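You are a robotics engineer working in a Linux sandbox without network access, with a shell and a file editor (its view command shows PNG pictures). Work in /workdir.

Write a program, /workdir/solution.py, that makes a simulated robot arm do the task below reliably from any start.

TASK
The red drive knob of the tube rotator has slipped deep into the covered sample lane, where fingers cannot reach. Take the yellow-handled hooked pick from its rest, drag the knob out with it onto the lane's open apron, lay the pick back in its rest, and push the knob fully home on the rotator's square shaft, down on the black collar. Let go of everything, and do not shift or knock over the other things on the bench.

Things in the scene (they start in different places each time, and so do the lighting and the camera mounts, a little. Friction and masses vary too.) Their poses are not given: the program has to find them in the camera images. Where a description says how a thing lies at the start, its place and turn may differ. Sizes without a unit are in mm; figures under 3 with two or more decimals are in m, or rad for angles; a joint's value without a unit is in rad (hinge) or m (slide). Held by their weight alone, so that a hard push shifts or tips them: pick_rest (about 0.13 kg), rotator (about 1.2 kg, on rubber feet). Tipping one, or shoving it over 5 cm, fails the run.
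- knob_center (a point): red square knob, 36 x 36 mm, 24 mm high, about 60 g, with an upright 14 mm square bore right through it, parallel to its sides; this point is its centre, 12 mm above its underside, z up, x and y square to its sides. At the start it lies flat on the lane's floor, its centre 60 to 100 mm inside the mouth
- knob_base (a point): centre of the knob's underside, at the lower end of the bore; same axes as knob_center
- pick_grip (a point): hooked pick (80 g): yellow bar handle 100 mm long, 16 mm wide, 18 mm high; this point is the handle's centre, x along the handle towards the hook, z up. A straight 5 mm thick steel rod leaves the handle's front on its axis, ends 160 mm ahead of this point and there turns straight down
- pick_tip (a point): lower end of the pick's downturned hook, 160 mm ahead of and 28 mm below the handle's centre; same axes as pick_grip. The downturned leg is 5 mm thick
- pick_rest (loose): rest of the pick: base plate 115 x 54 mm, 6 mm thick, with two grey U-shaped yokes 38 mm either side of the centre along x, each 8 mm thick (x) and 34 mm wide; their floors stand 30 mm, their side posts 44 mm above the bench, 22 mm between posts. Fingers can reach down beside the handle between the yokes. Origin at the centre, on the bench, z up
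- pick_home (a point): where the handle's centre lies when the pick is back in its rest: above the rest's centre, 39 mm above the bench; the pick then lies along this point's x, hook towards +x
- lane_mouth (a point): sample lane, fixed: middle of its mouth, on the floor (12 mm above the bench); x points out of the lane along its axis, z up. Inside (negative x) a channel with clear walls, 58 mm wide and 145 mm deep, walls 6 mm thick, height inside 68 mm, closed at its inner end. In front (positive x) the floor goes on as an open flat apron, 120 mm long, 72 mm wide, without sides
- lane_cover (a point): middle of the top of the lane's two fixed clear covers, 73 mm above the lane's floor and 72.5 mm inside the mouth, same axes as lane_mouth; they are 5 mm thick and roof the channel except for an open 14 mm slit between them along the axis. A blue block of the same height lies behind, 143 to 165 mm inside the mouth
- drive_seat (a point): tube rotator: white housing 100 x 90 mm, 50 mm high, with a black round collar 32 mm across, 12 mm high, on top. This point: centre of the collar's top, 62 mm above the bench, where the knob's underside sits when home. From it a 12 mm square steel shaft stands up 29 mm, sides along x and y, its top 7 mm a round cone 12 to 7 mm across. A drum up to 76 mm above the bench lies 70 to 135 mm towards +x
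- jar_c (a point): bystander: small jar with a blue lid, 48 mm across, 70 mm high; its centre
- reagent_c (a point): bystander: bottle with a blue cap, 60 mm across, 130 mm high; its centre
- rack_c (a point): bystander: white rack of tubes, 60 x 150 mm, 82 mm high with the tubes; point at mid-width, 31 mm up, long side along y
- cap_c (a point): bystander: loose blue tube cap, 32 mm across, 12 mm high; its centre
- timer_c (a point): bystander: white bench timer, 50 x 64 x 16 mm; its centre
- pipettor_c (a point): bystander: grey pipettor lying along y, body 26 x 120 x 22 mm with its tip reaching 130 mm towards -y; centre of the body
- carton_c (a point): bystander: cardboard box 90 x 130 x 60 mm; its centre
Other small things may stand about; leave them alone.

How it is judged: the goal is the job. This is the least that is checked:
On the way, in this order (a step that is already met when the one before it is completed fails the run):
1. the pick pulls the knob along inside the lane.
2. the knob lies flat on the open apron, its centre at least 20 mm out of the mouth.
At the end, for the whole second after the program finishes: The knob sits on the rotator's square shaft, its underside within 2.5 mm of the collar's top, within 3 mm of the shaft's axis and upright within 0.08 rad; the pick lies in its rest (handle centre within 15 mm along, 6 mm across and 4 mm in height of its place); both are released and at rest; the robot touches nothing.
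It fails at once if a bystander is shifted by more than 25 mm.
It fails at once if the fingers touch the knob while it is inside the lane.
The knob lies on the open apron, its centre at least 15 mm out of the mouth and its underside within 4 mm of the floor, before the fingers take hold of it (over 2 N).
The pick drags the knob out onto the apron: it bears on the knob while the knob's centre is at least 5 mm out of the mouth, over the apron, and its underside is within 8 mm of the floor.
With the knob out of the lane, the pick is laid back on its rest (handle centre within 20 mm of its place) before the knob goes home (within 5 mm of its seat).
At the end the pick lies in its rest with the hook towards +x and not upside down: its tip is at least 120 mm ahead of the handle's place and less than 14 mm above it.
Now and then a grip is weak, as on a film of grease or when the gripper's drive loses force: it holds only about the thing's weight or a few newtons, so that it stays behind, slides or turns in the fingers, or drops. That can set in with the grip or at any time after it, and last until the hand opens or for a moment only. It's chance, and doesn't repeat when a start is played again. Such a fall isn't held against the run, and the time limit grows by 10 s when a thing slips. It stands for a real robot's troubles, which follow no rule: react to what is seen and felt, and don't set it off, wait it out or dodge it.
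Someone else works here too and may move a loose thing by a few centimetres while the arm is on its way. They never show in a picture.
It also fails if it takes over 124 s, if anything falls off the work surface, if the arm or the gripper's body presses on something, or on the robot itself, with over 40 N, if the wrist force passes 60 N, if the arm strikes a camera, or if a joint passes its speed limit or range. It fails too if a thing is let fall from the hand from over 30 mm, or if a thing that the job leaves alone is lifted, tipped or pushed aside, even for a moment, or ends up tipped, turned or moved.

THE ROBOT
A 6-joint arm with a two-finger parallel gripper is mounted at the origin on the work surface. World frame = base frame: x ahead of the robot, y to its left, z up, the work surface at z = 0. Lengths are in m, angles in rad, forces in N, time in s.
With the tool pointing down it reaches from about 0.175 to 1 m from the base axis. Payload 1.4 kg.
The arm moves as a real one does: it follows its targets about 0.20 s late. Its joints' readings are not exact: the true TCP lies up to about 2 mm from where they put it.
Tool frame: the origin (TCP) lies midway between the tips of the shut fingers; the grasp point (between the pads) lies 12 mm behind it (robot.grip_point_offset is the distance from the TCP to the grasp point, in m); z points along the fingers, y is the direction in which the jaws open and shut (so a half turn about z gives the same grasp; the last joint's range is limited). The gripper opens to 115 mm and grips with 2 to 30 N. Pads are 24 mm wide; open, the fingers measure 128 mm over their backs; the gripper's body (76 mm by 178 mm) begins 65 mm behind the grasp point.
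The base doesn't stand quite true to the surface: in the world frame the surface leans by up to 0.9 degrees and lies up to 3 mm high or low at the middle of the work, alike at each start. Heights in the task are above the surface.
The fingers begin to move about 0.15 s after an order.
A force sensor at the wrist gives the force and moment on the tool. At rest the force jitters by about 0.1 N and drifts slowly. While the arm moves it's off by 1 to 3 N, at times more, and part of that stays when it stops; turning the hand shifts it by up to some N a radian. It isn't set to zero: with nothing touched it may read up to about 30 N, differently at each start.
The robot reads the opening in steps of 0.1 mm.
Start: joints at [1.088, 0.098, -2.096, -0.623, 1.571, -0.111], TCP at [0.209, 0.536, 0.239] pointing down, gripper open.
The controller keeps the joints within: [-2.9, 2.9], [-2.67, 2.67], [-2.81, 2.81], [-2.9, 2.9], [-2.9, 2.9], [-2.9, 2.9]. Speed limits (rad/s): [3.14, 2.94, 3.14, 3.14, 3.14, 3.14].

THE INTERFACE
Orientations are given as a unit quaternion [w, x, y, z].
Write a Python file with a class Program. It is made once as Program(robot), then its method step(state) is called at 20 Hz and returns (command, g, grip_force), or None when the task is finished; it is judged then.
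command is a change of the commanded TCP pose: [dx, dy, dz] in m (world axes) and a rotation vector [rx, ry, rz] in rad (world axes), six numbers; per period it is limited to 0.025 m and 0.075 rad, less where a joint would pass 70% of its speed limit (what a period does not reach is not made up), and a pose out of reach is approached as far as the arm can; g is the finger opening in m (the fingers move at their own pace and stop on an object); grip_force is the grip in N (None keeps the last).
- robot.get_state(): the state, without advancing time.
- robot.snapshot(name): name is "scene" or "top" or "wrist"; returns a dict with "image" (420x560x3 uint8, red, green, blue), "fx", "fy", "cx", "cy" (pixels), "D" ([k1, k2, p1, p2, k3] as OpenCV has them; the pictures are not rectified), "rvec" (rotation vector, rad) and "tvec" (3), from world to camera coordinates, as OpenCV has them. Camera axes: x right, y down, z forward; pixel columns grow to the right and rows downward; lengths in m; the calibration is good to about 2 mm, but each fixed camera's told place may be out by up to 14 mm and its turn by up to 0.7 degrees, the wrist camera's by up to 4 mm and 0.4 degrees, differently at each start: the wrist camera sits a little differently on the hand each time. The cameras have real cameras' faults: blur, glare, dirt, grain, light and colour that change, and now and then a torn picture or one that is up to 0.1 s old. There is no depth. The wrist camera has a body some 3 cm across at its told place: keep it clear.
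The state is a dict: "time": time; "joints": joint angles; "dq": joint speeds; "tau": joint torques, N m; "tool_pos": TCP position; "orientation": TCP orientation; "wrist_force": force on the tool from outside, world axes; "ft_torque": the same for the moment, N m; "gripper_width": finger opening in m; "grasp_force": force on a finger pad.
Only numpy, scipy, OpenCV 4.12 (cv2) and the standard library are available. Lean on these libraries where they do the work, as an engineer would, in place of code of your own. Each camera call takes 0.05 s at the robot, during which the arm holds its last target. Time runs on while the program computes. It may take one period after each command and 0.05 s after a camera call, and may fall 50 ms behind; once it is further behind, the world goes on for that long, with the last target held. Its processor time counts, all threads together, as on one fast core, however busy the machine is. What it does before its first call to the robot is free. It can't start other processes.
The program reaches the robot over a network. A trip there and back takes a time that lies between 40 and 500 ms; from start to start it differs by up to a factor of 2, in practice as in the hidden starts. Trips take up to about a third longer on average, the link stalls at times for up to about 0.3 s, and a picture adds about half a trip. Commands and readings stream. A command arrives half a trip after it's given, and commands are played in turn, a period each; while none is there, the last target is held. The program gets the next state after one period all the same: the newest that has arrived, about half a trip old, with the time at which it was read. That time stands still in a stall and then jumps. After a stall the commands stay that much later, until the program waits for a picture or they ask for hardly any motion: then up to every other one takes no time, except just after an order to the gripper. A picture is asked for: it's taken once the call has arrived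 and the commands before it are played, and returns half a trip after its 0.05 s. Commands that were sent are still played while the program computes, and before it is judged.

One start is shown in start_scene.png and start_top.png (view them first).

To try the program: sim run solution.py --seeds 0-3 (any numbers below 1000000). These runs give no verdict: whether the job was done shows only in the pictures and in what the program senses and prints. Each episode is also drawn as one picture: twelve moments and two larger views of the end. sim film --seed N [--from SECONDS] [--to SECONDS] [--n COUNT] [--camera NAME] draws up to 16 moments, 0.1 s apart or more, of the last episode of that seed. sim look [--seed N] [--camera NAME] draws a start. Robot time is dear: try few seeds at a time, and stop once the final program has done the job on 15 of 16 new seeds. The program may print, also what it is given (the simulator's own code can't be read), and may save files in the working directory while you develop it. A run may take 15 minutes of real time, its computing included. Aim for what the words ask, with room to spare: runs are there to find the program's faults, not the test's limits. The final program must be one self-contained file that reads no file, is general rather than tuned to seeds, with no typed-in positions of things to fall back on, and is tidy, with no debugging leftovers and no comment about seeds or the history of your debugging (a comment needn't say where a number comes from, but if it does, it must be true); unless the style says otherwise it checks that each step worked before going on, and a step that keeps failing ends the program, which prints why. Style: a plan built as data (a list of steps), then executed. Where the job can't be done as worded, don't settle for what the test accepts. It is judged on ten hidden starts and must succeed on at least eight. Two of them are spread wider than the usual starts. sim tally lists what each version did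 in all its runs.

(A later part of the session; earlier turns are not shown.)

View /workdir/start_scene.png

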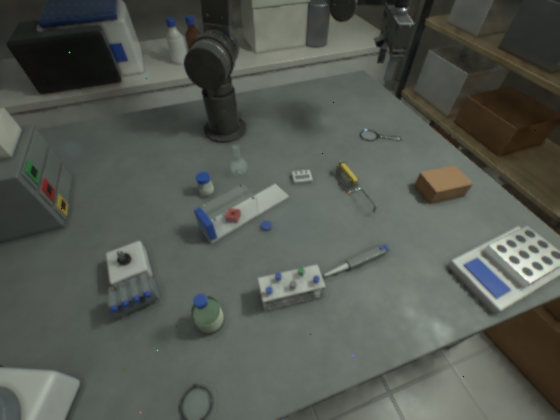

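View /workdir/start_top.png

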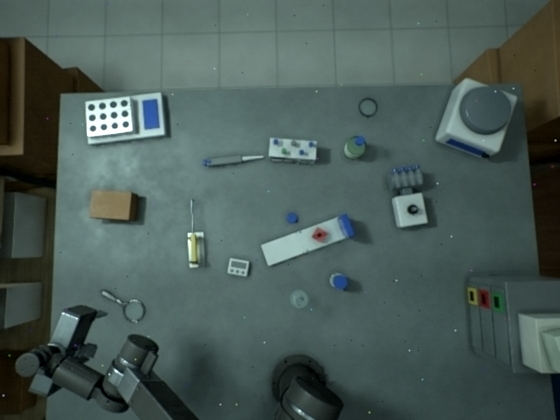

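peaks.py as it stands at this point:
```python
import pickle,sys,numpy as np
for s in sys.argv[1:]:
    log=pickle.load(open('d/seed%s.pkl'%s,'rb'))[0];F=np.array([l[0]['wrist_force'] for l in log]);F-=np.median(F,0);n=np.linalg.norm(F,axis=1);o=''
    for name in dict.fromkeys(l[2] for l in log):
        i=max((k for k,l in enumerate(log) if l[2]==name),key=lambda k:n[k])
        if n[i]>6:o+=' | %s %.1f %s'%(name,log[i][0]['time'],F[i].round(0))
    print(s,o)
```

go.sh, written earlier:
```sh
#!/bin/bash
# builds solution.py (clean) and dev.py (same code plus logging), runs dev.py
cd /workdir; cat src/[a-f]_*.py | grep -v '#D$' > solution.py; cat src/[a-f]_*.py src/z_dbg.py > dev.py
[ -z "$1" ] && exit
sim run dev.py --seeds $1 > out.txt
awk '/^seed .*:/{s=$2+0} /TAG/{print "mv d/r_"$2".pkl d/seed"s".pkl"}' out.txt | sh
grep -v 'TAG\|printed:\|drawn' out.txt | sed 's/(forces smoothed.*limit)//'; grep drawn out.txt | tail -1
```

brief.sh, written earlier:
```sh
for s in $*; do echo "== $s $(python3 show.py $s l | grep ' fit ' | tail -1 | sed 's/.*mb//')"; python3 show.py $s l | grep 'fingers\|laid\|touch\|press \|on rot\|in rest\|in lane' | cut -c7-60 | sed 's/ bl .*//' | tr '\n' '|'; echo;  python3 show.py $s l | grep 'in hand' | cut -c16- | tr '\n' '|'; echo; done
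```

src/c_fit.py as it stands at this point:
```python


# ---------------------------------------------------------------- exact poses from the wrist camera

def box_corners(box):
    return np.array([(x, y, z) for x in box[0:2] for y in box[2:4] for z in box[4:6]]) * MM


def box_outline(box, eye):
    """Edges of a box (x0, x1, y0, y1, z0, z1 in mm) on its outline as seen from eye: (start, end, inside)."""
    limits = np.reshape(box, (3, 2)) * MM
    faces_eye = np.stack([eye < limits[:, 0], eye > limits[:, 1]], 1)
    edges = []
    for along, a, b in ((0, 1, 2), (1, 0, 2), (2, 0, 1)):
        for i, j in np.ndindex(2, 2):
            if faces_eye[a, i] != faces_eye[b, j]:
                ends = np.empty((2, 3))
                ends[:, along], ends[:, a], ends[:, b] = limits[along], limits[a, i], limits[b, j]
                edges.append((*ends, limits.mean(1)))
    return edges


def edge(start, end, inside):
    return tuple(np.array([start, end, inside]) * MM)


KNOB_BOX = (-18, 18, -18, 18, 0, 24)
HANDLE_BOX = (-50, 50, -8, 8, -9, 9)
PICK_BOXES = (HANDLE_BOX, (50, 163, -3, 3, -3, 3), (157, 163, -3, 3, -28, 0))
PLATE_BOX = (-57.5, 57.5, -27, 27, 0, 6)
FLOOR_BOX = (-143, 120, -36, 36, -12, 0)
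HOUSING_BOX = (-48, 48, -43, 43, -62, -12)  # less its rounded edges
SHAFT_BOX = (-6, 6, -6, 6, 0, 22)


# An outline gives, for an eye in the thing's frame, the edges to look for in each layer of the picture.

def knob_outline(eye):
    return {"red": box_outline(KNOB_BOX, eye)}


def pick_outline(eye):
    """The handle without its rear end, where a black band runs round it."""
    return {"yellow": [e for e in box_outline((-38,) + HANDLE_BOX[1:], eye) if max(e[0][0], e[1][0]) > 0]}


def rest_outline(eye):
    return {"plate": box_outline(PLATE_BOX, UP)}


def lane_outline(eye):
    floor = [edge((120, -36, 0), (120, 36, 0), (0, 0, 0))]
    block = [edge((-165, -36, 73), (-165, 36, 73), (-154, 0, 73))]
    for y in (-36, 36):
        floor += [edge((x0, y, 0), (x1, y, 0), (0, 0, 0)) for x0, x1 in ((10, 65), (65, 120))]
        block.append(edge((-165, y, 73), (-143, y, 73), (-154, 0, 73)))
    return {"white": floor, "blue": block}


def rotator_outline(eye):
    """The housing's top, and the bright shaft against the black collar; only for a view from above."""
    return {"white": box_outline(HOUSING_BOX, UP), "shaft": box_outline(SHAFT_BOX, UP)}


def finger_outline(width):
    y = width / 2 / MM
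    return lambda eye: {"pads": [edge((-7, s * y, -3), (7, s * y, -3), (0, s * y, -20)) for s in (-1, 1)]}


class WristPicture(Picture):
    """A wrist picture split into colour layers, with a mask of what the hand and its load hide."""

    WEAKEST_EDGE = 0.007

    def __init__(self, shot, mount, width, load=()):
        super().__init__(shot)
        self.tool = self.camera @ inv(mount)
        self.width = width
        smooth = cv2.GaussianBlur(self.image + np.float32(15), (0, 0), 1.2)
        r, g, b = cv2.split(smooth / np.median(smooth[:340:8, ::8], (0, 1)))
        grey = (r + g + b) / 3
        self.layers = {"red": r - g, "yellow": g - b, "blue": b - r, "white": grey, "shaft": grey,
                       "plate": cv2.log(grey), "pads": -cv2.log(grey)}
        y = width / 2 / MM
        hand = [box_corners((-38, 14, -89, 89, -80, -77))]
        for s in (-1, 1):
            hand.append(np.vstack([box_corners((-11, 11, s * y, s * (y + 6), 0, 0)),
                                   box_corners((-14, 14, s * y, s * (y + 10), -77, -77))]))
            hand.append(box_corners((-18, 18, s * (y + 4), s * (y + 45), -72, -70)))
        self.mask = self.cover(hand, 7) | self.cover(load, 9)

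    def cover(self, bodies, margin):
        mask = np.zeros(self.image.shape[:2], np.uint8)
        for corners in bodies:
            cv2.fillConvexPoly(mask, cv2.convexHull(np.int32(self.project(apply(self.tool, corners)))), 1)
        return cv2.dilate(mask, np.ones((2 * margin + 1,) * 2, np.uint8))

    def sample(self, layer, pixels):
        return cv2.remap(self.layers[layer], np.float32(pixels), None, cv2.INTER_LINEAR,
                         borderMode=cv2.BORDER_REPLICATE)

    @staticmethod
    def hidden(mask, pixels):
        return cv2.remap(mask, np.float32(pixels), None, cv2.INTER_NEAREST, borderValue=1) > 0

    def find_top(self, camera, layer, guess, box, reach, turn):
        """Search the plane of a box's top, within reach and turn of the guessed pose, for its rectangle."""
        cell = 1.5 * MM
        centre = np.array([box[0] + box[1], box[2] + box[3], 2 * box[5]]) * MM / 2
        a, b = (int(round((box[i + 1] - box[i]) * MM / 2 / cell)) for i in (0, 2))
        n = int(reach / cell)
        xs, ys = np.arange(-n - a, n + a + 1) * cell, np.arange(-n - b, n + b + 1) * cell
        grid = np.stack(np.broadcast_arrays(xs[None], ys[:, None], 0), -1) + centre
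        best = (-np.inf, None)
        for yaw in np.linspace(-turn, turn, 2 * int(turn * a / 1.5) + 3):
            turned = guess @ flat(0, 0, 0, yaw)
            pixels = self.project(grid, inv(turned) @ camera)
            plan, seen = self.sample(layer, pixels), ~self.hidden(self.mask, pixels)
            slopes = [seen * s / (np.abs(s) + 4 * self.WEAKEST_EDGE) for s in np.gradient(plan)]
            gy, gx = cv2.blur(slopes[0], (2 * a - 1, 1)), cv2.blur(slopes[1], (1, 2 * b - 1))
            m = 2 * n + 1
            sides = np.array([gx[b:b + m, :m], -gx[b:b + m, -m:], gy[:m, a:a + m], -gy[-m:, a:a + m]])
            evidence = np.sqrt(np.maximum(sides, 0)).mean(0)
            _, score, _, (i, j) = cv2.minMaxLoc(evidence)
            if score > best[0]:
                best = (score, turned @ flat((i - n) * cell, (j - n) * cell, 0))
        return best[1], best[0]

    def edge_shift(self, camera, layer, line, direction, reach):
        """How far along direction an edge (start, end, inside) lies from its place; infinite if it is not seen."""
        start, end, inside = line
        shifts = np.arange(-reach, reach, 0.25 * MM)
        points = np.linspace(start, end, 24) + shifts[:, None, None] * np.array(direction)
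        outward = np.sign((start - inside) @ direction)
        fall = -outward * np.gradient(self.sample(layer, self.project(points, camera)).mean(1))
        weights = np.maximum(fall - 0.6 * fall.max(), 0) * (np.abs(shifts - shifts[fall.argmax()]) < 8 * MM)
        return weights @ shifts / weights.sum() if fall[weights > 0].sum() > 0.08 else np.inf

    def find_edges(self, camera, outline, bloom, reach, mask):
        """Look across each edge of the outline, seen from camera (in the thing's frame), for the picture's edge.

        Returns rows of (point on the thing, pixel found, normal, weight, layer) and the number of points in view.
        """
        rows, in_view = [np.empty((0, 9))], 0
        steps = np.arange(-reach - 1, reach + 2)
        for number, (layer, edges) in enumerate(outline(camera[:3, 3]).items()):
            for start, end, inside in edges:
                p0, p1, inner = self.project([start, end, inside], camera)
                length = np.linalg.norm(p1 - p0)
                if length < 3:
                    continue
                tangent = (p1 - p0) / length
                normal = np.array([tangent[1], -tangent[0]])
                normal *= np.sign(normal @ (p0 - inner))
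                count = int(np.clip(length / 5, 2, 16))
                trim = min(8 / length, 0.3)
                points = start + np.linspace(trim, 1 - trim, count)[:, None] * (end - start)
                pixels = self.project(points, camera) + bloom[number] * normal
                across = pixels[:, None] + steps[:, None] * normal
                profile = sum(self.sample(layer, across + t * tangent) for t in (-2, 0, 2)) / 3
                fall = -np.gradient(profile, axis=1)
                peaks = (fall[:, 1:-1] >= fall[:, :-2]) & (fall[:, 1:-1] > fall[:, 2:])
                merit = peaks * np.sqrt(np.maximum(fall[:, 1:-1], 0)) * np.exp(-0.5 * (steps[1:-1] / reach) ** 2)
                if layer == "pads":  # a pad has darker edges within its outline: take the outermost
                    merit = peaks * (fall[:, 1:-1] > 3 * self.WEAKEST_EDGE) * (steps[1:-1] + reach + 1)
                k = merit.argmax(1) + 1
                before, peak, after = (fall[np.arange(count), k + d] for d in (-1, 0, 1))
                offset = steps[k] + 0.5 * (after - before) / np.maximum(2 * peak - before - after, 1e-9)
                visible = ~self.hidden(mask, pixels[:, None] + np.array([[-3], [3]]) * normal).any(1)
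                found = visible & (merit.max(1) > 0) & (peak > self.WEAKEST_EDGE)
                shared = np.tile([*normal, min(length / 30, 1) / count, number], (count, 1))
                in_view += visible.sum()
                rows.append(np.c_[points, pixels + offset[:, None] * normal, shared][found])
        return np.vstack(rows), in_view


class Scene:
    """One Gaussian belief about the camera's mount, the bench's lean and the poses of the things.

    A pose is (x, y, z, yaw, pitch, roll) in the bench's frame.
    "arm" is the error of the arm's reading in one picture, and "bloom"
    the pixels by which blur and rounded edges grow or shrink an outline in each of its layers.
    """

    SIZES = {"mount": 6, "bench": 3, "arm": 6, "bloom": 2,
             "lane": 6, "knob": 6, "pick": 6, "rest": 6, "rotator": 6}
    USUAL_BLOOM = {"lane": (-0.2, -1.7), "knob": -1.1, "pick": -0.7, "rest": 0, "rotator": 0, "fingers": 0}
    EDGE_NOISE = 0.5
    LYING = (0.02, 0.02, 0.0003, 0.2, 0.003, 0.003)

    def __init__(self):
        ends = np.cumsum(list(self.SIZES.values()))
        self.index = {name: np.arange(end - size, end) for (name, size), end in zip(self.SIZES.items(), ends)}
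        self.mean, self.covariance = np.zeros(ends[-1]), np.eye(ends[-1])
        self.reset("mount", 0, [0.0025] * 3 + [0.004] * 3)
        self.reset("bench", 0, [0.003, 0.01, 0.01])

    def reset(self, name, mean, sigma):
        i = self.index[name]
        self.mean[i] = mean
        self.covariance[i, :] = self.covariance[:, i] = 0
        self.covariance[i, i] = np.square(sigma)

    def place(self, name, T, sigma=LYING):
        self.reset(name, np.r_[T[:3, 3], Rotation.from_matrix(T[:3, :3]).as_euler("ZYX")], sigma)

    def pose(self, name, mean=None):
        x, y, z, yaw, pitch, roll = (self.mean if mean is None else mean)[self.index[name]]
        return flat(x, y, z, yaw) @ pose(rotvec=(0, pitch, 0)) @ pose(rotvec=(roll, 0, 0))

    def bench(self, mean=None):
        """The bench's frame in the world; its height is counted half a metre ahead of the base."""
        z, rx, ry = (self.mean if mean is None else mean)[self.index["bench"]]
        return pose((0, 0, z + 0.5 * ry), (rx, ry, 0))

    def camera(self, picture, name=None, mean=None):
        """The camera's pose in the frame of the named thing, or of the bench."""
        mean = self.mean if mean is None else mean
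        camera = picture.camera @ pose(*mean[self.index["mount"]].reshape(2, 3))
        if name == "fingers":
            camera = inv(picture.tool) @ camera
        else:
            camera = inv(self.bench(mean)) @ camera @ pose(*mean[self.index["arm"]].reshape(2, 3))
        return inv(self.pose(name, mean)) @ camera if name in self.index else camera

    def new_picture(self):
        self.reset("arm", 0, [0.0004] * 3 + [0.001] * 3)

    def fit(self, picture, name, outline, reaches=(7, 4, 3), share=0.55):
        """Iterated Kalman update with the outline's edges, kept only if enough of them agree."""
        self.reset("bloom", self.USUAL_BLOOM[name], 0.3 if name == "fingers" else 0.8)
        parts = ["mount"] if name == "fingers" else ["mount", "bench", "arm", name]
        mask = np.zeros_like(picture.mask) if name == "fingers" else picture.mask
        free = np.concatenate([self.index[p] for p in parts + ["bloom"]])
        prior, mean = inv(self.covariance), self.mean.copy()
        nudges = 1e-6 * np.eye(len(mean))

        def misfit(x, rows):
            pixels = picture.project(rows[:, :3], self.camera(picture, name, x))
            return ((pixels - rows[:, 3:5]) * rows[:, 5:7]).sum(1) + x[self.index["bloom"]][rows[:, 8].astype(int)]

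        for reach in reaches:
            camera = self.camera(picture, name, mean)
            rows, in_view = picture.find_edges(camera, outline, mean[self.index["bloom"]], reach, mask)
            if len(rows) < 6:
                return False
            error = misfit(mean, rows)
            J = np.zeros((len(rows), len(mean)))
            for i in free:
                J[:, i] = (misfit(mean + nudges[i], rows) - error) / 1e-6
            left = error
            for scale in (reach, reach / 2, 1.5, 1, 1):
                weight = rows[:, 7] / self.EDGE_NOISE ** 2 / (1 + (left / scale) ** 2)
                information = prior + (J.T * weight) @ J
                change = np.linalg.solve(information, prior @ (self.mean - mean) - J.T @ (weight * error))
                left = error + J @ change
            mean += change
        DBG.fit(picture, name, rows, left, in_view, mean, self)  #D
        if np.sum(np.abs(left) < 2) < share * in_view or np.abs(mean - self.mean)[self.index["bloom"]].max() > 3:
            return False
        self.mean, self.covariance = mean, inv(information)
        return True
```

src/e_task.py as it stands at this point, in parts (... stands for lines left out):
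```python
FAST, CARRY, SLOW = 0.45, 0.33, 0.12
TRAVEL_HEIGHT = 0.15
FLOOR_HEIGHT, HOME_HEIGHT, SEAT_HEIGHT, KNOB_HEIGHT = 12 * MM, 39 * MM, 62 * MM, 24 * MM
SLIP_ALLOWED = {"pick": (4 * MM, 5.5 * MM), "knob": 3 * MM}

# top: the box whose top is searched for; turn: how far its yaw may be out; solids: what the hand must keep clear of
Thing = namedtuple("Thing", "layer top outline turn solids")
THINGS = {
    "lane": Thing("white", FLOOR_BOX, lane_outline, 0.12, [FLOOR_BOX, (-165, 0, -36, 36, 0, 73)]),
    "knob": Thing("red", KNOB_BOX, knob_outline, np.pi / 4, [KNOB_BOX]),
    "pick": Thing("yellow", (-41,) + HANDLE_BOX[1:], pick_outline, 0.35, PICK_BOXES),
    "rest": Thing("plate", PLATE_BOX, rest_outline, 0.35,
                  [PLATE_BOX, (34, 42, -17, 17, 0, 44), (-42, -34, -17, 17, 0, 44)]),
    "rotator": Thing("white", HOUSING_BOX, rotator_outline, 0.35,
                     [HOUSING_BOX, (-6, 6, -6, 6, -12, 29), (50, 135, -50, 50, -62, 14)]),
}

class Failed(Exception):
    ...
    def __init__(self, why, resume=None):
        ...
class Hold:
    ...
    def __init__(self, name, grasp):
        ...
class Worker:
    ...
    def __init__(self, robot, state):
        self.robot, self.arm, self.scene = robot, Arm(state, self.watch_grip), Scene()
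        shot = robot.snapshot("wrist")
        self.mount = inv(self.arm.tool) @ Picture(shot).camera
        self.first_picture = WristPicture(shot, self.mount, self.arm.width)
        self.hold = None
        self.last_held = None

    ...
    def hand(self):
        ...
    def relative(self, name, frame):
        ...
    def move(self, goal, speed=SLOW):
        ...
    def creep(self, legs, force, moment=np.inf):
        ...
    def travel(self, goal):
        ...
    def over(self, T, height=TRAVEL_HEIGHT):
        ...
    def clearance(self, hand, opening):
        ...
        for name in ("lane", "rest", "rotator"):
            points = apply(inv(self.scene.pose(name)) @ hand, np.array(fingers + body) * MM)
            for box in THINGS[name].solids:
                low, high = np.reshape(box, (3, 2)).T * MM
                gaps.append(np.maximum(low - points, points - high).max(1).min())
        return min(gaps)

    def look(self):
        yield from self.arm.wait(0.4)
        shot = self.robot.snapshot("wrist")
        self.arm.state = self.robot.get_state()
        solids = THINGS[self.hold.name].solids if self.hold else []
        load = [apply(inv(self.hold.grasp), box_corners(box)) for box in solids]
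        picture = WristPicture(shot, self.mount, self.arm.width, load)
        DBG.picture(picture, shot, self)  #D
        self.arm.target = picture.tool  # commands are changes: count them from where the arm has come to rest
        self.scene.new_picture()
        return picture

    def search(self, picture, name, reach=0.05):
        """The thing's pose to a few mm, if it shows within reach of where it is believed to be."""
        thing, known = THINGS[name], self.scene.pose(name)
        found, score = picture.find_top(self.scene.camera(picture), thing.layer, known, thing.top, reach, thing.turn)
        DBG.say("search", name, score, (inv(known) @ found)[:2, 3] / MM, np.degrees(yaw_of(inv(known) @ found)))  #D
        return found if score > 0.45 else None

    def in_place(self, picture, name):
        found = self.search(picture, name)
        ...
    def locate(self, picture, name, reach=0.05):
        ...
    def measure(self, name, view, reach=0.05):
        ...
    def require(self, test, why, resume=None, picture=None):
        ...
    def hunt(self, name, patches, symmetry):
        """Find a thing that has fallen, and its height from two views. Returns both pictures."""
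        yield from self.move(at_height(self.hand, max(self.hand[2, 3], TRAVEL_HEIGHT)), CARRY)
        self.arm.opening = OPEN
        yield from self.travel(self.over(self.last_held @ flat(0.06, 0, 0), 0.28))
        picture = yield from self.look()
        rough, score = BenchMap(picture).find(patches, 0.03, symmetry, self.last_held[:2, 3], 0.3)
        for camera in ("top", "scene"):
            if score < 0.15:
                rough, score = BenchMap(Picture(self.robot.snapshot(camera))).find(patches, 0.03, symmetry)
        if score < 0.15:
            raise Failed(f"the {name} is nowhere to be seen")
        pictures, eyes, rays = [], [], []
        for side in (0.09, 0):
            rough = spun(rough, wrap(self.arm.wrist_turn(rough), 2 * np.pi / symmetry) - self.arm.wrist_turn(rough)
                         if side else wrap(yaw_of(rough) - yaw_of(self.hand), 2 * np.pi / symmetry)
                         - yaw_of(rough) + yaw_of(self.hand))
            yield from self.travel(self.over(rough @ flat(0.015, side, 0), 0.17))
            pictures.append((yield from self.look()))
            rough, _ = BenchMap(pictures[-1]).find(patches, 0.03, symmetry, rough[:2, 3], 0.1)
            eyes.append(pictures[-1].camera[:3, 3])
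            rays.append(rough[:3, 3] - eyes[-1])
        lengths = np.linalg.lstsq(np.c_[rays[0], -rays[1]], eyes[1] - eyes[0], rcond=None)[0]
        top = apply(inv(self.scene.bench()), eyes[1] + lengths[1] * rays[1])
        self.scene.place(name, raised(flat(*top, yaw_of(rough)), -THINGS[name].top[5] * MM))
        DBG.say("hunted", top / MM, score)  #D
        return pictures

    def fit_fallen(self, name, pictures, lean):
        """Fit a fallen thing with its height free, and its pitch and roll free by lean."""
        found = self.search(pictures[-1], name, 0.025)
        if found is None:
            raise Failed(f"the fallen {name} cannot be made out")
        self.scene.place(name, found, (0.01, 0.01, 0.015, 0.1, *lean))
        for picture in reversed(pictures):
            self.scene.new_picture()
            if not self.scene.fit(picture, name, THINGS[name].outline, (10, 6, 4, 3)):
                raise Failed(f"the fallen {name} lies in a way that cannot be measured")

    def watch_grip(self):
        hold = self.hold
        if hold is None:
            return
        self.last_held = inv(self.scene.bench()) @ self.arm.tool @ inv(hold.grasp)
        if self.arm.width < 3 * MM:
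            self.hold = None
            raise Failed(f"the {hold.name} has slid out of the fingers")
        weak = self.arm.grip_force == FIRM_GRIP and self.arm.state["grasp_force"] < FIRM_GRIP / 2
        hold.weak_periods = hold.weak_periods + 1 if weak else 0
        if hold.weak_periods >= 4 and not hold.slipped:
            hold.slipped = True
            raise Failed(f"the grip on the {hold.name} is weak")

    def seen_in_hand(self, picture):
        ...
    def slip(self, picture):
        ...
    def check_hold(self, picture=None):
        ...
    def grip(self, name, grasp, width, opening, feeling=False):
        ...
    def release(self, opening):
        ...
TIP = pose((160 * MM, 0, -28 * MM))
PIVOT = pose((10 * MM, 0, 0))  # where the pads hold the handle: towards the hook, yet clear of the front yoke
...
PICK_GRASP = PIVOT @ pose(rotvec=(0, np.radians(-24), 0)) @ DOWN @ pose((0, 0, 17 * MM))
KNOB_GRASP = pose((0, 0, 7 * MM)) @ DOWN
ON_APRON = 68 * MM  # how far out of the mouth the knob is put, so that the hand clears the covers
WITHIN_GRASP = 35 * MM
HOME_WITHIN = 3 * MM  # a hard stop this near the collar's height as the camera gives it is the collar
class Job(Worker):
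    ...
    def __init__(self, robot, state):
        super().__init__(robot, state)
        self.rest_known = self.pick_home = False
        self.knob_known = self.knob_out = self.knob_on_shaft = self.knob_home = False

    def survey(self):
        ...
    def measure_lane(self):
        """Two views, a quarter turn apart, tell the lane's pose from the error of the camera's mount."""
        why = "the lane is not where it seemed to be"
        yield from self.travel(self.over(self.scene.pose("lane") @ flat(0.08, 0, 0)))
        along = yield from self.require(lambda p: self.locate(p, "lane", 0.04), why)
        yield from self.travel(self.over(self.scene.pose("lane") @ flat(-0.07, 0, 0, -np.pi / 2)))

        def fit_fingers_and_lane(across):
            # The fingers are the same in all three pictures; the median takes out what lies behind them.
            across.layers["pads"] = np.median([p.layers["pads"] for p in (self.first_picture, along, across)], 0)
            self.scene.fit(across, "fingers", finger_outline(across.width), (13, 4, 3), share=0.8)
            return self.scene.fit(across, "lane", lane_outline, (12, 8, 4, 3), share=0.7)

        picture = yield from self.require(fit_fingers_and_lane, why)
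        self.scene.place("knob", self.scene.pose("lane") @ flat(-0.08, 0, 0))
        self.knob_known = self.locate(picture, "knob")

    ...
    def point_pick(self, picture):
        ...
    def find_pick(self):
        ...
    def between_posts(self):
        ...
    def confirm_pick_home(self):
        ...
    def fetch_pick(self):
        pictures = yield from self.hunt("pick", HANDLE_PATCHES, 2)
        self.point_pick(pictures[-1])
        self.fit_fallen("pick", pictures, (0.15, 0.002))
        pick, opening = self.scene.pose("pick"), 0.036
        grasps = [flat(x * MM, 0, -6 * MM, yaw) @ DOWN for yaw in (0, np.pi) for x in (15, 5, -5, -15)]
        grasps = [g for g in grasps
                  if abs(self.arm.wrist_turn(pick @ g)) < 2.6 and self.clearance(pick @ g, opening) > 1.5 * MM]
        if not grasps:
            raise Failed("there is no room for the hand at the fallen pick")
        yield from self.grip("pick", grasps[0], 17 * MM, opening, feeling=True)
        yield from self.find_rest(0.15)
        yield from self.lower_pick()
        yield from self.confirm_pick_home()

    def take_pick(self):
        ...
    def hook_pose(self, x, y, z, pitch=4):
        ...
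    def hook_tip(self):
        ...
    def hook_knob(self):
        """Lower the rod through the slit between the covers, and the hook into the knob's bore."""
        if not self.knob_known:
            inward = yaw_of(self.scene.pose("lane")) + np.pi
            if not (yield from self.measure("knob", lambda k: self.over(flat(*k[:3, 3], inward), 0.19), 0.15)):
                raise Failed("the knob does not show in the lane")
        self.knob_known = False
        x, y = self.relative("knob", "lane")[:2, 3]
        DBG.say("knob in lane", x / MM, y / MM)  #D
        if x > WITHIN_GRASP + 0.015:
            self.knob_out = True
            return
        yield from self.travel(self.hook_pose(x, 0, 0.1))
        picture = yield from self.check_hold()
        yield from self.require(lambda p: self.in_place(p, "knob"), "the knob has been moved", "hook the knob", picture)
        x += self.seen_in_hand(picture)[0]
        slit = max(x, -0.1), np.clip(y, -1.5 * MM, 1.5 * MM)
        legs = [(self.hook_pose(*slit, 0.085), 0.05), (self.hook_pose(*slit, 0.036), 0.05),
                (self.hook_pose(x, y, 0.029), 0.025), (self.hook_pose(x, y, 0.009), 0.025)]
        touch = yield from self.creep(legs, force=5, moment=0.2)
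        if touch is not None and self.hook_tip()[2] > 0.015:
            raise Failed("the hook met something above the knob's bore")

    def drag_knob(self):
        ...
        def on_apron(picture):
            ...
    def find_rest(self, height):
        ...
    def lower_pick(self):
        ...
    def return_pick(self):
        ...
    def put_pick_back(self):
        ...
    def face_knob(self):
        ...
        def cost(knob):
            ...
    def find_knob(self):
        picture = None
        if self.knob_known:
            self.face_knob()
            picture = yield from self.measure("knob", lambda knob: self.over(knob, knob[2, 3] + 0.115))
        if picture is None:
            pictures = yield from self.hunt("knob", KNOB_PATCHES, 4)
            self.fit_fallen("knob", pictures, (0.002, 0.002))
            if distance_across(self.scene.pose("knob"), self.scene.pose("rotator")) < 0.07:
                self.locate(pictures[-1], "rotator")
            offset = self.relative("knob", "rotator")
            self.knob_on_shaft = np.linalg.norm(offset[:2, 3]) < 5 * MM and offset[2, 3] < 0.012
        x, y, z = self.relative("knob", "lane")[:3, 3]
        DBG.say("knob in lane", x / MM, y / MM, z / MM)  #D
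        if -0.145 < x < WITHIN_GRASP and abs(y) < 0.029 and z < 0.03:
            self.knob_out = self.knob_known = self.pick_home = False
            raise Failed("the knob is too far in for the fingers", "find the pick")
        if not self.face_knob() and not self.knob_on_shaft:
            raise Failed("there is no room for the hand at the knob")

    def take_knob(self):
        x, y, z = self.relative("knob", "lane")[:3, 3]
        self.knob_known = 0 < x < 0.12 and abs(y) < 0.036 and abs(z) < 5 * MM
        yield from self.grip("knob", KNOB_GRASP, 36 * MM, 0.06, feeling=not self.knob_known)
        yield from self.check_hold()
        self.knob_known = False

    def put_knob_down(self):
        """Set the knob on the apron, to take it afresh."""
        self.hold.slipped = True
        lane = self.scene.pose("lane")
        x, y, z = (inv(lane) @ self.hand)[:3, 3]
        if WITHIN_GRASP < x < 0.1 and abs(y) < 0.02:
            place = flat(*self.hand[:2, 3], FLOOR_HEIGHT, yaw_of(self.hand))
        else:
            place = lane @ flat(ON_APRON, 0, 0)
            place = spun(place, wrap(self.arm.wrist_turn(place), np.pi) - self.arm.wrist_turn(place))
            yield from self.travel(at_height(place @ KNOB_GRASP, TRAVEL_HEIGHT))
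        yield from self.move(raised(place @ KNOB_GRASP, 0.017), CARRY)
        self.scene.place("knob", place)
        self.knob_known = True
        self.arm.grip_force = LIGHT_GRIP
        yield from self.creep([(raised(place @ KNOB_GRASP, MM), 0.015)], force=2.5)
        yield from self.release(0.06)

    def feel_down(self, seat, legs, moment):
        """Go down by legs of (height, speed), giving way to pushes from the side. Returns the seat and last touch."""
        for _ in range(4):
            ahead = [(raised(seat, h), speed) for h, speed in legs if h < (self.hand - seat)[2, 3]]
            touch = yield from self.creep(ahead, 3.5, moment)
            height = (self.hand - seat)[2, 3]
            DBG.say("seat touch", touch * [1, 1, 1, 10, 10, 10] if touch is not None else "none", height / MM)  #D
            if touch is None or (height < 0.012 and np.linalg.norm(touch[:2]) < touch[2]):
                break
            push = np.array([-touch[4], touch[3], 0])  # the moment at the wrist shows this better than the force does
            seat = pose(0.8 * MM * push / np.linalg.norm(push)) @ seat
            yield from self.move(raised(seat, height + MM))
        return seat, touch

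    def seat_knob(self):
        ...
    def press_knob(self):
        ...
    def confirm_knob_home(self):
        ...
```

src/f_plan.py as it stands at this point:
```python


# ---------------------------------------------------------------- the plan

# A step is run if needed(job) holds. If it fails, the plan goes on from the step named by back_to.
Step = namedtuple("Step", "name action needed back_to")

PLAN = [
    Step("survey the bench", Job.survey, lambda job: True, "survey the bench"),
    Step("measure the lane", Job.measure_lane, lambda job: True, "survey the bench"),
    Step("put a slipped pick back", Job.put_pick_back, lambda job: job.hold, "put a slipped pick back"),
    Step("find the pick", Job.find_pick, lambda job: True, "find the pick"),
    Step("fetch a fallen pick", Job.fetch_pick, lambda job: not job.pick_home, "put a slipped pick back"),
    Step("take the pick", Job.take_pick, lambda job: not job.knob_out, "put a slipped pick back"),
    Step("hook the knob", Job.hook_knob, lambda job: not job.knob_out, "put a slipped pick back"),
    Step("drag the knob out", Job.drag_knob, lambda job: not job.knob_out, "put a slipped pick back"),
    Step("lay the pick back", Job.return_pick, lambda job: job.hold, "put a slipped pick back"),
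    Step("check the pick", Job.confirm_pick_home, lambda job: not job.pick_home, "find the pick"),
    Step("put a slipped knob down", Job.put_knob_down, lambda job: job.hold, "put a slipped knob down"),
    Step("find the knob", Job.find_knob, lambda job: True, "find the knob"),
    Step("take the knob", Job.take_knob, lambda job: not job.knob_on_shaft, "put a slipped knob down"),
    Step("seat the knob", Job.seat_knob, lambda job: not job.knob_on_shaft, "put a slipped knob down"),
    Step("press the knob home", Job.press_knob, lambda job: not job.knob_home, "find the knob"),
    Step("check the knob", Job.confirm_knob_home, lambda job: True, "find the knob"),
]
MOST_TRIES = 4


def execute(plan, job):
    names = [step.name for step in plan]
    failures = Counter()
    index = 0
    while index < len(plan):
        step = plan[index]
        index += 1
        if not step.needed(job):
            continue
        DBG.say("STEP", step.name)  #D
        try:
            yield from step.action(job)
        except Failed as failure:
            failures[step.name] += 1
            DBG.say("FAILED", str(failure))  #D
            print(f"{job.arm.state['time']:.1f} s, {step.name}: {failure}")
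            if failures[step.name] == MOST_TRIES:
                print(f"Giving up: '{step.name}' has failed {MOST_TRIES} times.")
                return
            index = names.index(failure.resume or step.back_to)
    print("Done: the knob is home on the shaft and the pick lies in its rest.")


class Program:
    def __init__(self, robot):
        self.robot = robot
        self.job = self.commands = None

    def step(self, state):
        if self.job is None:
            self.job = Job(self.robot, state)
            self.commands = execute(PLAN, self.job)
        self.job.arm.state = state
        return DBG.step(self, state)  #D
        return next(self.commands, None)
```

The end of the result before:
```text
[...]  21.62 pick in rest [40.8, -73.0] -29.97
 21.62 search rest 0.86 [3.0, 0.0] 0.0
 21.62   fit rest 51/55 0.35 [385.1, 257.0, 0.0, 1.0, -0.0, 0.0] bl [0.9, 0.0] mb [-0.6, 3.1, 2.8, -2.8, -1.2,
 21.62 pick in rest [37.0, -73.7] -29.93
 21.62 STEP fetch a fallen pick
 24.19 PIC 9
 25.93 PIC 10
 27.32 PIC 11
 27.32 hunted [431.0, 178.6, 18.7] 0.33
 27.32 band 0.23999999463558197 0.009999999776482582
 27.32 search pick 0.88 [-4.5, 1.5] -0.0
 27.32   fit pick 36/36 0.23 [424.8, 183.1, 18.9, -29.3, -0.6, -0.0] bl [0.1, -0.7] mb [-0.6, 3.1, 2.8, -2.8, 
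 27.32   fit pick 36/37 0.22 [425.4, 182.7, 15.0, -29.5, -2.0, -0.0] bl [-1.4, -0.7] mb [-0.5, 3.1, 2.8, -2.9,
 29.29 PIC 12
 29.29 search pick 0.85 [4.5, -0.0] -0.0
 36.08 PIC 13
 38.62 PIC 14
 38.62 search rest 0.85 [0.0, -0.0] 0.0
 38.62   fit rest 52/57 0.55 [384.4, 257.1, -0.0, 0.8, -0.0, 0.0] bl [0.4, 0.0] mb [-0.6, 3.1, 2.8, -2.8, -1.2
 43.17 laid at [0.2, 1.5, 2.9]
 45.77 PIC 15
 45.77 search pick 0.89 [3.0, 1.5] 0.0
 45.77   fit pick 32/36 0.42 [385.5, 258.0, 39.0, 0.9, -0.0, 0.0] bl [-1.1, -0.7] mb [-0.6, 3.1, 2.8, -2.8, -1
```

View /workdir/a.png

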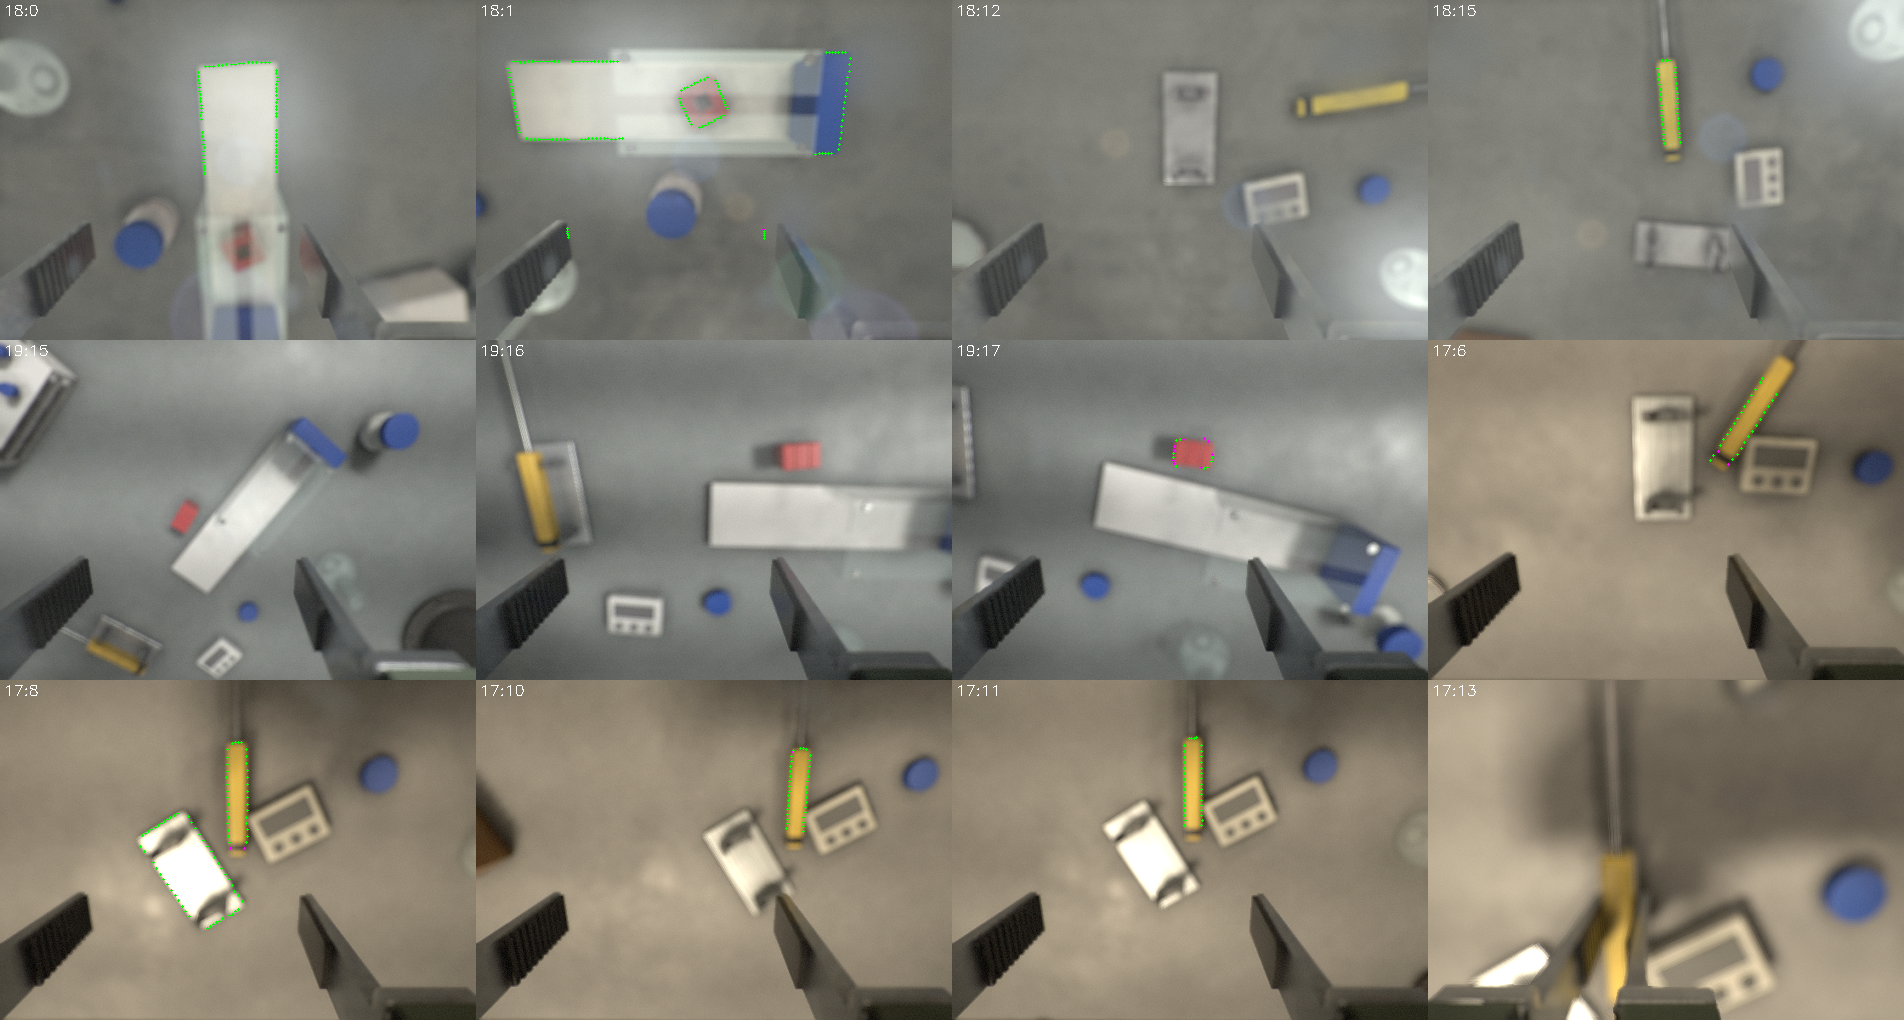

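```bash
cd /workdir; python3 - <<'E'
s=open('src/c_fit.py').read()
s=s.replace("HANDLE_BOX = (","TIPPED_KNOB_BOX = (-12, 12, -18, 18, 0, 36)\nHANDLE_BOX = (",1)
s=s.replace('''def pick_outline''','''def tipped_knob_outline(eye):
    return {"red": box_outline(TIPPED_KNOB_BOX, eye)}


def pick_outline''').replace('"knob": 6,','"knob": 6, "tipped knob": 6,')
s=s.replace('"knob": -1.1, "pick": -0.7, "rest": 0, "rotator": 0, "fingers": 0}','"knob": -1.1, "tipped knob": -1.1, "pick": -0.7}').replace("self.USUAL_BLOOM[name]","self.USUAL_BLOOM.get(name, 0)")
a=s.index("        if np.sum(np.abs(left) < 2)");b=s.index("            return False\n        self.mean, self.cov")
s=s[:a]+'''        plausible = (np.abs(mean - self.mean)[self.index["bloom"]].max() < 3
                     and np.abs(mean[self.index["mount"][:3]]).max() < (5 if name == "fingers" else 7) * MM)
        if np.sum(np.abs(left) < 2) < share * in_view or not plausible:
'''+s[b:]
open('src/c_fit.py','w').write(s)

s=open('src/e_task.py').read()
s=s.replace('''    "pick": Thing(''','''    "tipped knob": Thing("red", TIPPED_KNOB_BOX, tipped_knob_outline, np.pi / 2, [TIPPED_KNOB_BOX]),
    "pick": Thing(''')
s=s.replace('''        self.first_picture = WristPicture(shot, self.mount, self.arm.width)
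''','''        self.finger_slopes, self.calibrated = [], False
        self.calibrate(WristPicture(shot, self.mount, self.arm.width))
''')
s=s.replace('''        self.scene.new_picture()
        return picture
''','''        self.scene.new_picture()
        if not self.calibrated and picture.width > OPEN - 0.5 * MM:
            self.calibrate(picture)
        return picture

    def calibrate(self, picture):
        """Fit the camera's mount to the open fingers: their edges are those that stay put in three pictures."""
        self.finger_slopes.append(np.diff(picture.layers["pads"], axis=1, prepend=np.float32(0)))
        if len(self.finger_slopes) >= 3:
            picture.layers["pads"] = np.cumsum(np.median(self.finger_slopes[-3:], 0), 1)
            self.calibrated = self.scene.fit(picture, "fingers", finger_outline(picture.width), (13, 4, 3), share=0.8)
''')
a=s.index('        along = yield');b=s.index('        self.scene.place("knob", self.scene.pose("lane") @ flat(-0.08')
s=s[:a]+'''        yield from self.require(lambda p: self.locate(p, "lane", 0.04), why)
        yield from self.travel(self.over(self.scene.pose("lane") @ flat(-0.07, 0, 0, -np.pi / 2)))
        picture = yield from self.require(lambda p: self.scene.fit(p, "lane", lane_outline, (12, 8, 4, 3), 0.7), why)
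'''+s[b:]
a=s.index("        pictures, eyes, rays = [], [], []");b=s.index("            pictures.append((yield")
s=s[:a]+'''        pictures, eyes, rays = [], [], []
        yaw = yaw_of(rough) + wrap(self.arm.wrist_turn(rough), 2 * np.pi / symmetry) - self.arm.wrist_turn(rough)
        for side in (0.09, 0):
            yield from self.travel(self.over(flat(*rough[:3, 3], yaw) @ flat(0.015, side, 0), 0.17))
'''+s[b:]
a=s.index("        self.scene.place(name, raised(flat(*top");b=s.index("    def watch_grip")
s=s[:a]+'''        DBG.say("hunted", top / MM, score)  #D
        return flat(*top, yaw_of(rough)), pictures

    def fit_fallen(self, name, top, pictures, lean=0.002, share=0.7):
        """Fit a fallen thing, whose top is about at the given pose, with its height free and its pitch free by lean."""
        lowest, highest = np.array(THINGS[name].top[4:]) * MM
        self.scene.place(name, at_height(top, max(top[2, 3] - highest, -lowest)))
        found = self.search(pictures[-1], name, 0.025)
        if found is None:
            return False
        self.scene.place(name, found, (0.01, 0.01, 0.015, 0.1, lean, 0.002))
        for picture in reversed(pictures):
            self.scene.new_picture()
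            if not self.scene.fit(picture, name, THINGS[name].outline, (10, 6, 4, 3), share):
                return False
        return self.scene.pose(name)[2, 3] + lowest > -6 * MM

'''+s[b:]
s=s.replace("and its height from two views. Returns both pictures.","and its height from two views. Returns its top's pose and both pictures.")
s=s.replace('''        pictures = yield from self.hunt("pick", HANDLE_PATCHES, 2)
        self.point_pick(pictures[-1])
        self.fit_fallen("pick", pictures, (0.15, 0.002))
''','''        top, pictures = yield from self.hunt("pick", HANDLE_PATCHES, 2)
        self.scene.place("pick", raised(top, -9 * MM))
        if self.point_pick(pictures[-1]):
            top = spun(top, np.pi)
        if not self.fit_fallen("pick", top, pictures, lean=0.15, share=0.55):
            raise Failed("the fallen pick lies in a way that cannot be measured")
''')
s=s.replace('''            pictures = yield from self.hunt("knob", KNOB_PATCHES, 4)
            self.fit_fallen("knob", pictures, (0.002, 0.002))
''','''            self.knob_known = False
            top, pictures = yield from self.hunt("knob", KNOB_PATCHES, 4)
            if not self.fit_fallen("knob", top, pictures):
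                self.knob_tipped = self.fit_fallen("tipped knob", top, pictures)
                raise Failed("the fallen knob does not lie flat", "take a tipped knob")
''')
s=s.replace("self.knob_known = self.knob_out = self.knob_on_shaft","self.knob_known = self.knob_out = self.knob_tipped = self.knob_on_shaft")
a=s.index("    def put_knob_down");b=s.index("    def feel_down")
s=s[:a]+'''    def take_tipped_knob(self):
        """Take it with the hand leaning back by 45 degrees; put down with the hand leaning forward, it lies flat."""
        self.knob_tipped = False
        tipped, opening = self.scene.pose("tipped knob"), 0.055
        grasps = [flat(0, 0, 0.02, yaw) @ pose(rotvec=(0, -np.pi / 4, 0)) @ DOWN for yaw in (0, np.pi)]
        yield from self.grip("tipped knob", self.free_grasp(tipped, grasps, opening), 36 * MM, opening, feeling=True)
        self.hold = Hold("knob", pose((2 * MM, 0, KNOB_HEIGHT / 2), (0, np.pi / 4, 0)) @ DOWN)

    def put_knob_down(self):
        """Set the knob flat on the apron, to take it afresh."""
        self.hold.slipped = True
        lane, grasp = self.scene.pose("lane"), self.hold.grasp
        x, y = (inv(lane) @ self.hand)[:2, 3]
        if grasp is KNOB_GRASP and WITHIN_GRASP < x < 0.1 and abs(y) < 0.02:
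            place = flat(*self.hand[:2, 3], FLOOR_HEIGHT, yaw_of(self.hand))
        else:
            place = lane @ flat(ON_APRON, 0, 0)
            if grasp is KNOB_GRASP:
                place = spun(place, wrap(self.arm.wrist_turn(place), np.pi) - self.arm.wrist_turn(place))
            yield from self.travel(at_height(place @ grasp, TRAVEL_HEIGHT))
        yield from self.move(raised(place @ grasp, 0.017), CARRY)
        self.scene.place("knob", place)
        self.knob_known = True
        self.arm.grip_force = LIGHT_GRIP
        yield from self.creep([(raised(place @ grasp, MM), 0.012)], force=2.5)
        yield from self.release(0.06)

'''+s[b:]
a=s.index("        grasps = [g for g in grasps");b=s.index("        yield from self.find_rest(0.15)")
s=s[:a]+'''        yield from self.grip("pick", self.free_grasp(pick, grasps, opening), 17 * MM, opening, feeling=True)
'''+s[b:]
s=s.replace('''    def look(self):''','''    def free_grasp(self, T, grasps, opening):
        """The first of the grasps of a thing at T that the wrist can turn to and the hand has room for."""
        for grasp in grasps:
            if abs(self.arm.wrist_turn(T @ grasp)) < 2.6 and self.clearance(T @ grasp, opening) > 1.5 * MM:
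                return grasp
        raise Failed("there is no room for the hand where it has fallen")

    def look(self):''')
open('src/e_task.py','w').write(s)
s=open('src/f_plan.py').read()
s=s.replace('''    Step("put a slipped knob down"''','''    Step("take a tipped knob", Job.take_tipped_knob, lambda job: job.knob_tipped, "put a slipped knob down"),
    Step("put a slipped knob down"''')
open('src/f_plan.py','w').write(s)
s=open('src/z_dbg.py').read()
s=s.replace("                s.n+=1;o=","""                if isinstance(kind,str):
                    s.n=dur;sc=prog.job.scene;sc.place(kind,sc.pose(kind)@flat(.02,-.025,0,.1))
                else: s.n+=1;o=""")
open('src/z_dbg.py','w').write(s)
E
cat > v8.py <<'E'
exec(''.join(l for n in('a_base','b_top','c_fit','z_dbg') for l in open('src/%s.py'%n)))
import glob
np.set_printoptions(precision=1,suppress=True,linewidth=200)
for f in sorted(glob.glob('old*/seed*.pkl'),key=lambda f:f.split('/')[1]):
    pics=pickle.load(open(f,'rb'))[1];sc=Scene()
    P=[WristPicture(d['shot'],d['mount'],d['width']) for d in pics[:3]]
    P[1].layers['pads']=np.cumsum(np.median([np.diff(p.layers['pads'],axis=1,prepend=np.float32(0)) for p in P],0),1)
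    print(f,sc.fit(P[1],'fingers',finger_outline(P[1].width),(13,4,3),.8),DBG.lines[-1].split()[3],sc.mean[:3]*1e3)
E
python3 v8.py
echo "[('seat the knob',1.5,4,8),('hook the knob',1.0,1.0,2),('seat the knob',1.7,4,8),('lay the pick back',3.2,'rest',1)]" > faults.txt
./go.sh 18-21; sh brief.sh $(seq 18 21); python3 peaks.py $(seq 18 21)
```

```text
old3/seed10.pkl True 10/10 [ 1.3  0.5 -1.6]
old2/seed10.pkl True 10/10 [ 1.3  0.5 -1.6]
old/seed10.pkl True 10/10 [ 1.3  0.5 -1.6]
old3/seed11.pkl True 10/10 [-2.4  0.5 -1.7]
old2/seed11.pkl True 10/10 [-2.4  0.5 -1.8]
old/seed11.pkl True 10/10 [-2.5  0.4 -1.4]
old3/seed12.pkl True 10/10 [-0.9 -0.6  2. ]
old/seed12.pkl True 10/10 [-0.9 -0.6  1.9]
old3/seed13.pkl True 10/10 [-3.  -0.3  1.1]
old3/seed14.pkl True 10/10 [-1.9 -0.   0. ]
old3/seed15.pkl True 10/10 [ 2.1 -0.5  1.8]
old4/seed16.pkl True 10/10 [-0.6 -0.4  1.3]
old4/seed17.pkl True 10/10 [-0.6 -0.5  1.8]
old4/seed18.pkl False 7/10 [0. 0. 0.]
old4/seed19.pkl True 10/10 [ 0.7  0.1 -0.5]
old/seed4.pkl True 10/10 [-1.1  1.  -3.3]
old/seed5.pkl True 10/10 [-2.   0.5 -1.7]
old/seed6.pkl True 10/10 [-2.2 -0.5  1.8]
old/seed7.pkl True 10/10 [-0.2 -0.1  0.5]
old3/seed8.pkl True 10/10 [-0.  -0.1  0.2]
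old2/seed8.pkl True 10/10 [-0.1 -0.1  0.2]
old/seed8.pkl True 10/10 [-0.1 -0.   0.1]
old3/seed9.pkl True 10/10 [-2.7 -0.   0.2]
old2/seed9.pkl True 10/10 [-2.7 -0.1  0.2]
old/seed9.pkl True 10/10 [-2.7 -0.1  0.2]
seed 18: ran (83.82 s, 1.32 s of it while the program computed)
  peaks : {'wrist_N': 6.43, 'joint_speed': 0.64}
    FAULT ('hook the knob', 1.0, 1.0, 2) 14.925
    16.4 s, hook the knob: the grip on the pick is weak
    16.7 s, put a slipped pick back: the pick has slid out of the fingers
    30.9 s, hook the knob: the hook met something above the knob's bore
    56.7 s, hook the knob: the hook met something above the knob's bore
    82.3 s, hook the knob: the hook met something above the knob's bore
    Giving up: 'hook the knob' has failed 4 times.
seed 19: ran (119.52 s, 1.45 s of it while the program computed)
  peaks : {'wrist_N': 15.1, 'joint_speed': 0.64}
    15.3 s, take the pick: the fingers have no proper hold of the pick
    FAULT ('seat the knob', 1.5, 4, 8) 52.55
    54.6 s, seat the knob: the grip on the knob is weak
    55.3 s, put a slipped knob down: the knob has slid out of the fingers
    61.8 s, find the knob: the knob is too far in for the fingers
    Done: the knob is home on the shaft and the pick lies in its rest.
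seed 20: ran (53.49 s, 1.18 s of it while the program computed)
  peaks : {'wrist_N': 5.24, 'joint_speed': 0.45}
    FAULT ('lay the pick back', 3.2, 'rest', 1) 28.3417
    33.8 s, lay the pick back: the rest has been moved
    37.0 s, lay the pick back: the rest cannot be found
    40.7 s, put a slipped pick back: the rest cannot be found
    44.5 s, put a slipped pick back: the rest cannot be found
    48.1 s, put a slipped pick back: the rest cannot be found
    52.0 s, put a slipped pick back: the rest cannot be found
    Giving up: 'put a slipped pick back' has failed 4 times.
seed 21: ran (87.79 s, 1.2 s of it while the program computed)
  peaks : {'wrist_N': 16.63, 'joint_speed': 0.62}
    FAULT ('seat the knob', 1.7, 4, 8) 45.8833
    48.1 s, seat the knob: the grip on the knob is weak
    48.7 s, put a slipped knob down: the knob has slid out of the fingers
    Done: the knob is home on the shaft and the pick lies in its rest.
4 run
seed 21 drawn, picture: /workdir/pics/film_41_21.png
== 18  [-1.4, -0.6, 1.4, -0.5, -2.0, -0.2, 2.5, 4.9, -2.1]
   fit fingers 10/10 0.04 | knob in lane -62.16 0.47| FAILED the pick has slid out of the fingers| pick in rest [-0.9, 5.5] 1.56| pick in rest [3.1, -0.2] -2.4| knob in lane -60.27 0.14| laid at [0.4, 0.6, 3.9]| pick in rest [-0.2, 0.6] 0.05| knob in lane -60.31 0.1| laid at [0.3, 0.8, 9.4]| pick in rest [-0.9, 0.8] 0.19| knob in lane -60.28 0.01|
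[-2.6, -4.4] [-2.6, -4.1]|[-2.1, -4.6] [-2.1, -4.0]|[-2.1, -4.6] [-2.4, -4.2]|[-2.1, -4.6] [-2.0, -1.5]|[-2.4, -5.2] [-2.3, -4.9]|[-2.4, -5.2] [-3.4, -7.9]|[-2.4, -5.2] [-2.8, -4.4]|[-5.4, -9.1] [-5.4, -9.1]|[-5.4, -9.1] [-5.6, -9.7]|
== 19  [0.7, 0.9, 0.1, -3.7, -0.0, -1.1, 1.0, 4.4, -3.4]
   fit fingers 10/10 0.07 | FAILED the fingers have no proper hold of the pick| pick in rest [-0.2, -1.2] -0.2| knob in lane -88.3 1.42| laid at [0.2, 0.2, 1.4]| pick in rest [1.1, 0.4] -0.04| knob in lane 65.65 0.69 -0.03| FAILED the knob has slid out of the fingers| knob in lane 16.25 -19.81 2.93| FAILED the knob is too far in for the fingers| pick in rest [1.1, 0.4] -0.19| knob in lane 18.04 -18.77| laid at [0.0, 0.0, -3.0]| pick in rest [-1.2, -0.4] -0.25| knob in lane 66.59 -1.71 -0.01| seat touch none 17.0| seat touch [-0.7, 1.4, 4.1, 1.5, 1.8, -0.0] 0.86| knob on rotator [-0.4, -0.9, 0.1]|
[-1.8, -4.3] [-1.8, -5.4]|[-1.8, -4.3] [-1.6, -4.5]|[-1.8, -4.3] [-1.5, -4.5]|[-1.8, -4.3] [-1.6, -5.2]|[1.0] [0.9]|[-2.5, -4.4] [-2.5, -5.4]|[-2.5, -4.4] [-2.3, -4.7]|[-2.5, -4.4] [-2.2, -4.7]|[-2.5, -4.4] [-2.5, -5.4]|[0.2] [-0.4]|[0.2] [-0.8]|[0.2] [-0.7]|
== 20  [-1.5, 0.3, 1.5, -1.3, 0.8, 0.4, 1.5, -0.4, -6.1]
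   fit fingers 10/10 0.01 | knob in lane -84.03 -3.33|
[-3.6, -6.6] [-3.7, -7.9]|[-3.6, -6.6] [-3.6, -7.8]|[-3.6, -6.6] [-3.5, -8.3]|[-3.6, -6.6] [-3.7, -8.3]|[-3.6, -6.6] [-3.6, -8.1]|[-3.6, -6.6] [-3.6, -8.4]|[-3.6, -6.6] [-3.6, -8.3]|[-3.6, -6.6] [-3.6, -8.4]|
== 21  [-1.2, 2.6, 1.0, -1.6, -2.4, -1.1, 1.4, 0.2, -8.6]
   fit fingers 10/10 0.02 | knob in lane -75.9 3.43| laid at [0.1, 0.1, -0.2]| pick in rest [-1.0, 0.1] 0.23| knob in lane 67.07 -0.82 0.03| FAILED the knob has slid out of the fingers| knob in lane -35.41 180.46 -8.88| seat touch none 17.0| seat touch [-0.8, 0.9, 4.8, 1.3, 1.3, 0.2] 3.8| STEP press the knob home| press [-4.2, 2.1, 6.4, 0.5, 0.8, -0.0] -0.58| knob on rotator [0.5, -1.0, -0.0]|
[-2.3, -1.6] [-2.4, -3.2]|[-2.3, -1.6] [-3.0, -2.5]|[-2.3, -1.6] [-2.8, -2.2]|[-2.3, -1.6] [-2.5, -2.7]|[0.8] [0.9]|[1.2] [1.5]|[1.2] [1.1]|[1.2] [1.2]|
18  | take the pick 73.3 [-1. -0.  7.] | put a slipped pick back 67.5 [-1. -0.  7.]
19  | take the pick 21.6 [-2. -0.  6.] | lay the pick back 43.0 [-3. -1. 13.] | take the knob 99.0 [-3.  0.  7.] | seat the knob 115.3 [-5.  7. 13.]
20  | measure the lane 4.6 [1. 6. 3.] | take the pick 15.2 [-1. -0.  6.]
21  | take the pick 14.8 [-1. -1.  6.] | seat the knob 77.0 [-4.  3. 13.] | press the knob home 84.7 [-7.  5. 15.]
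```

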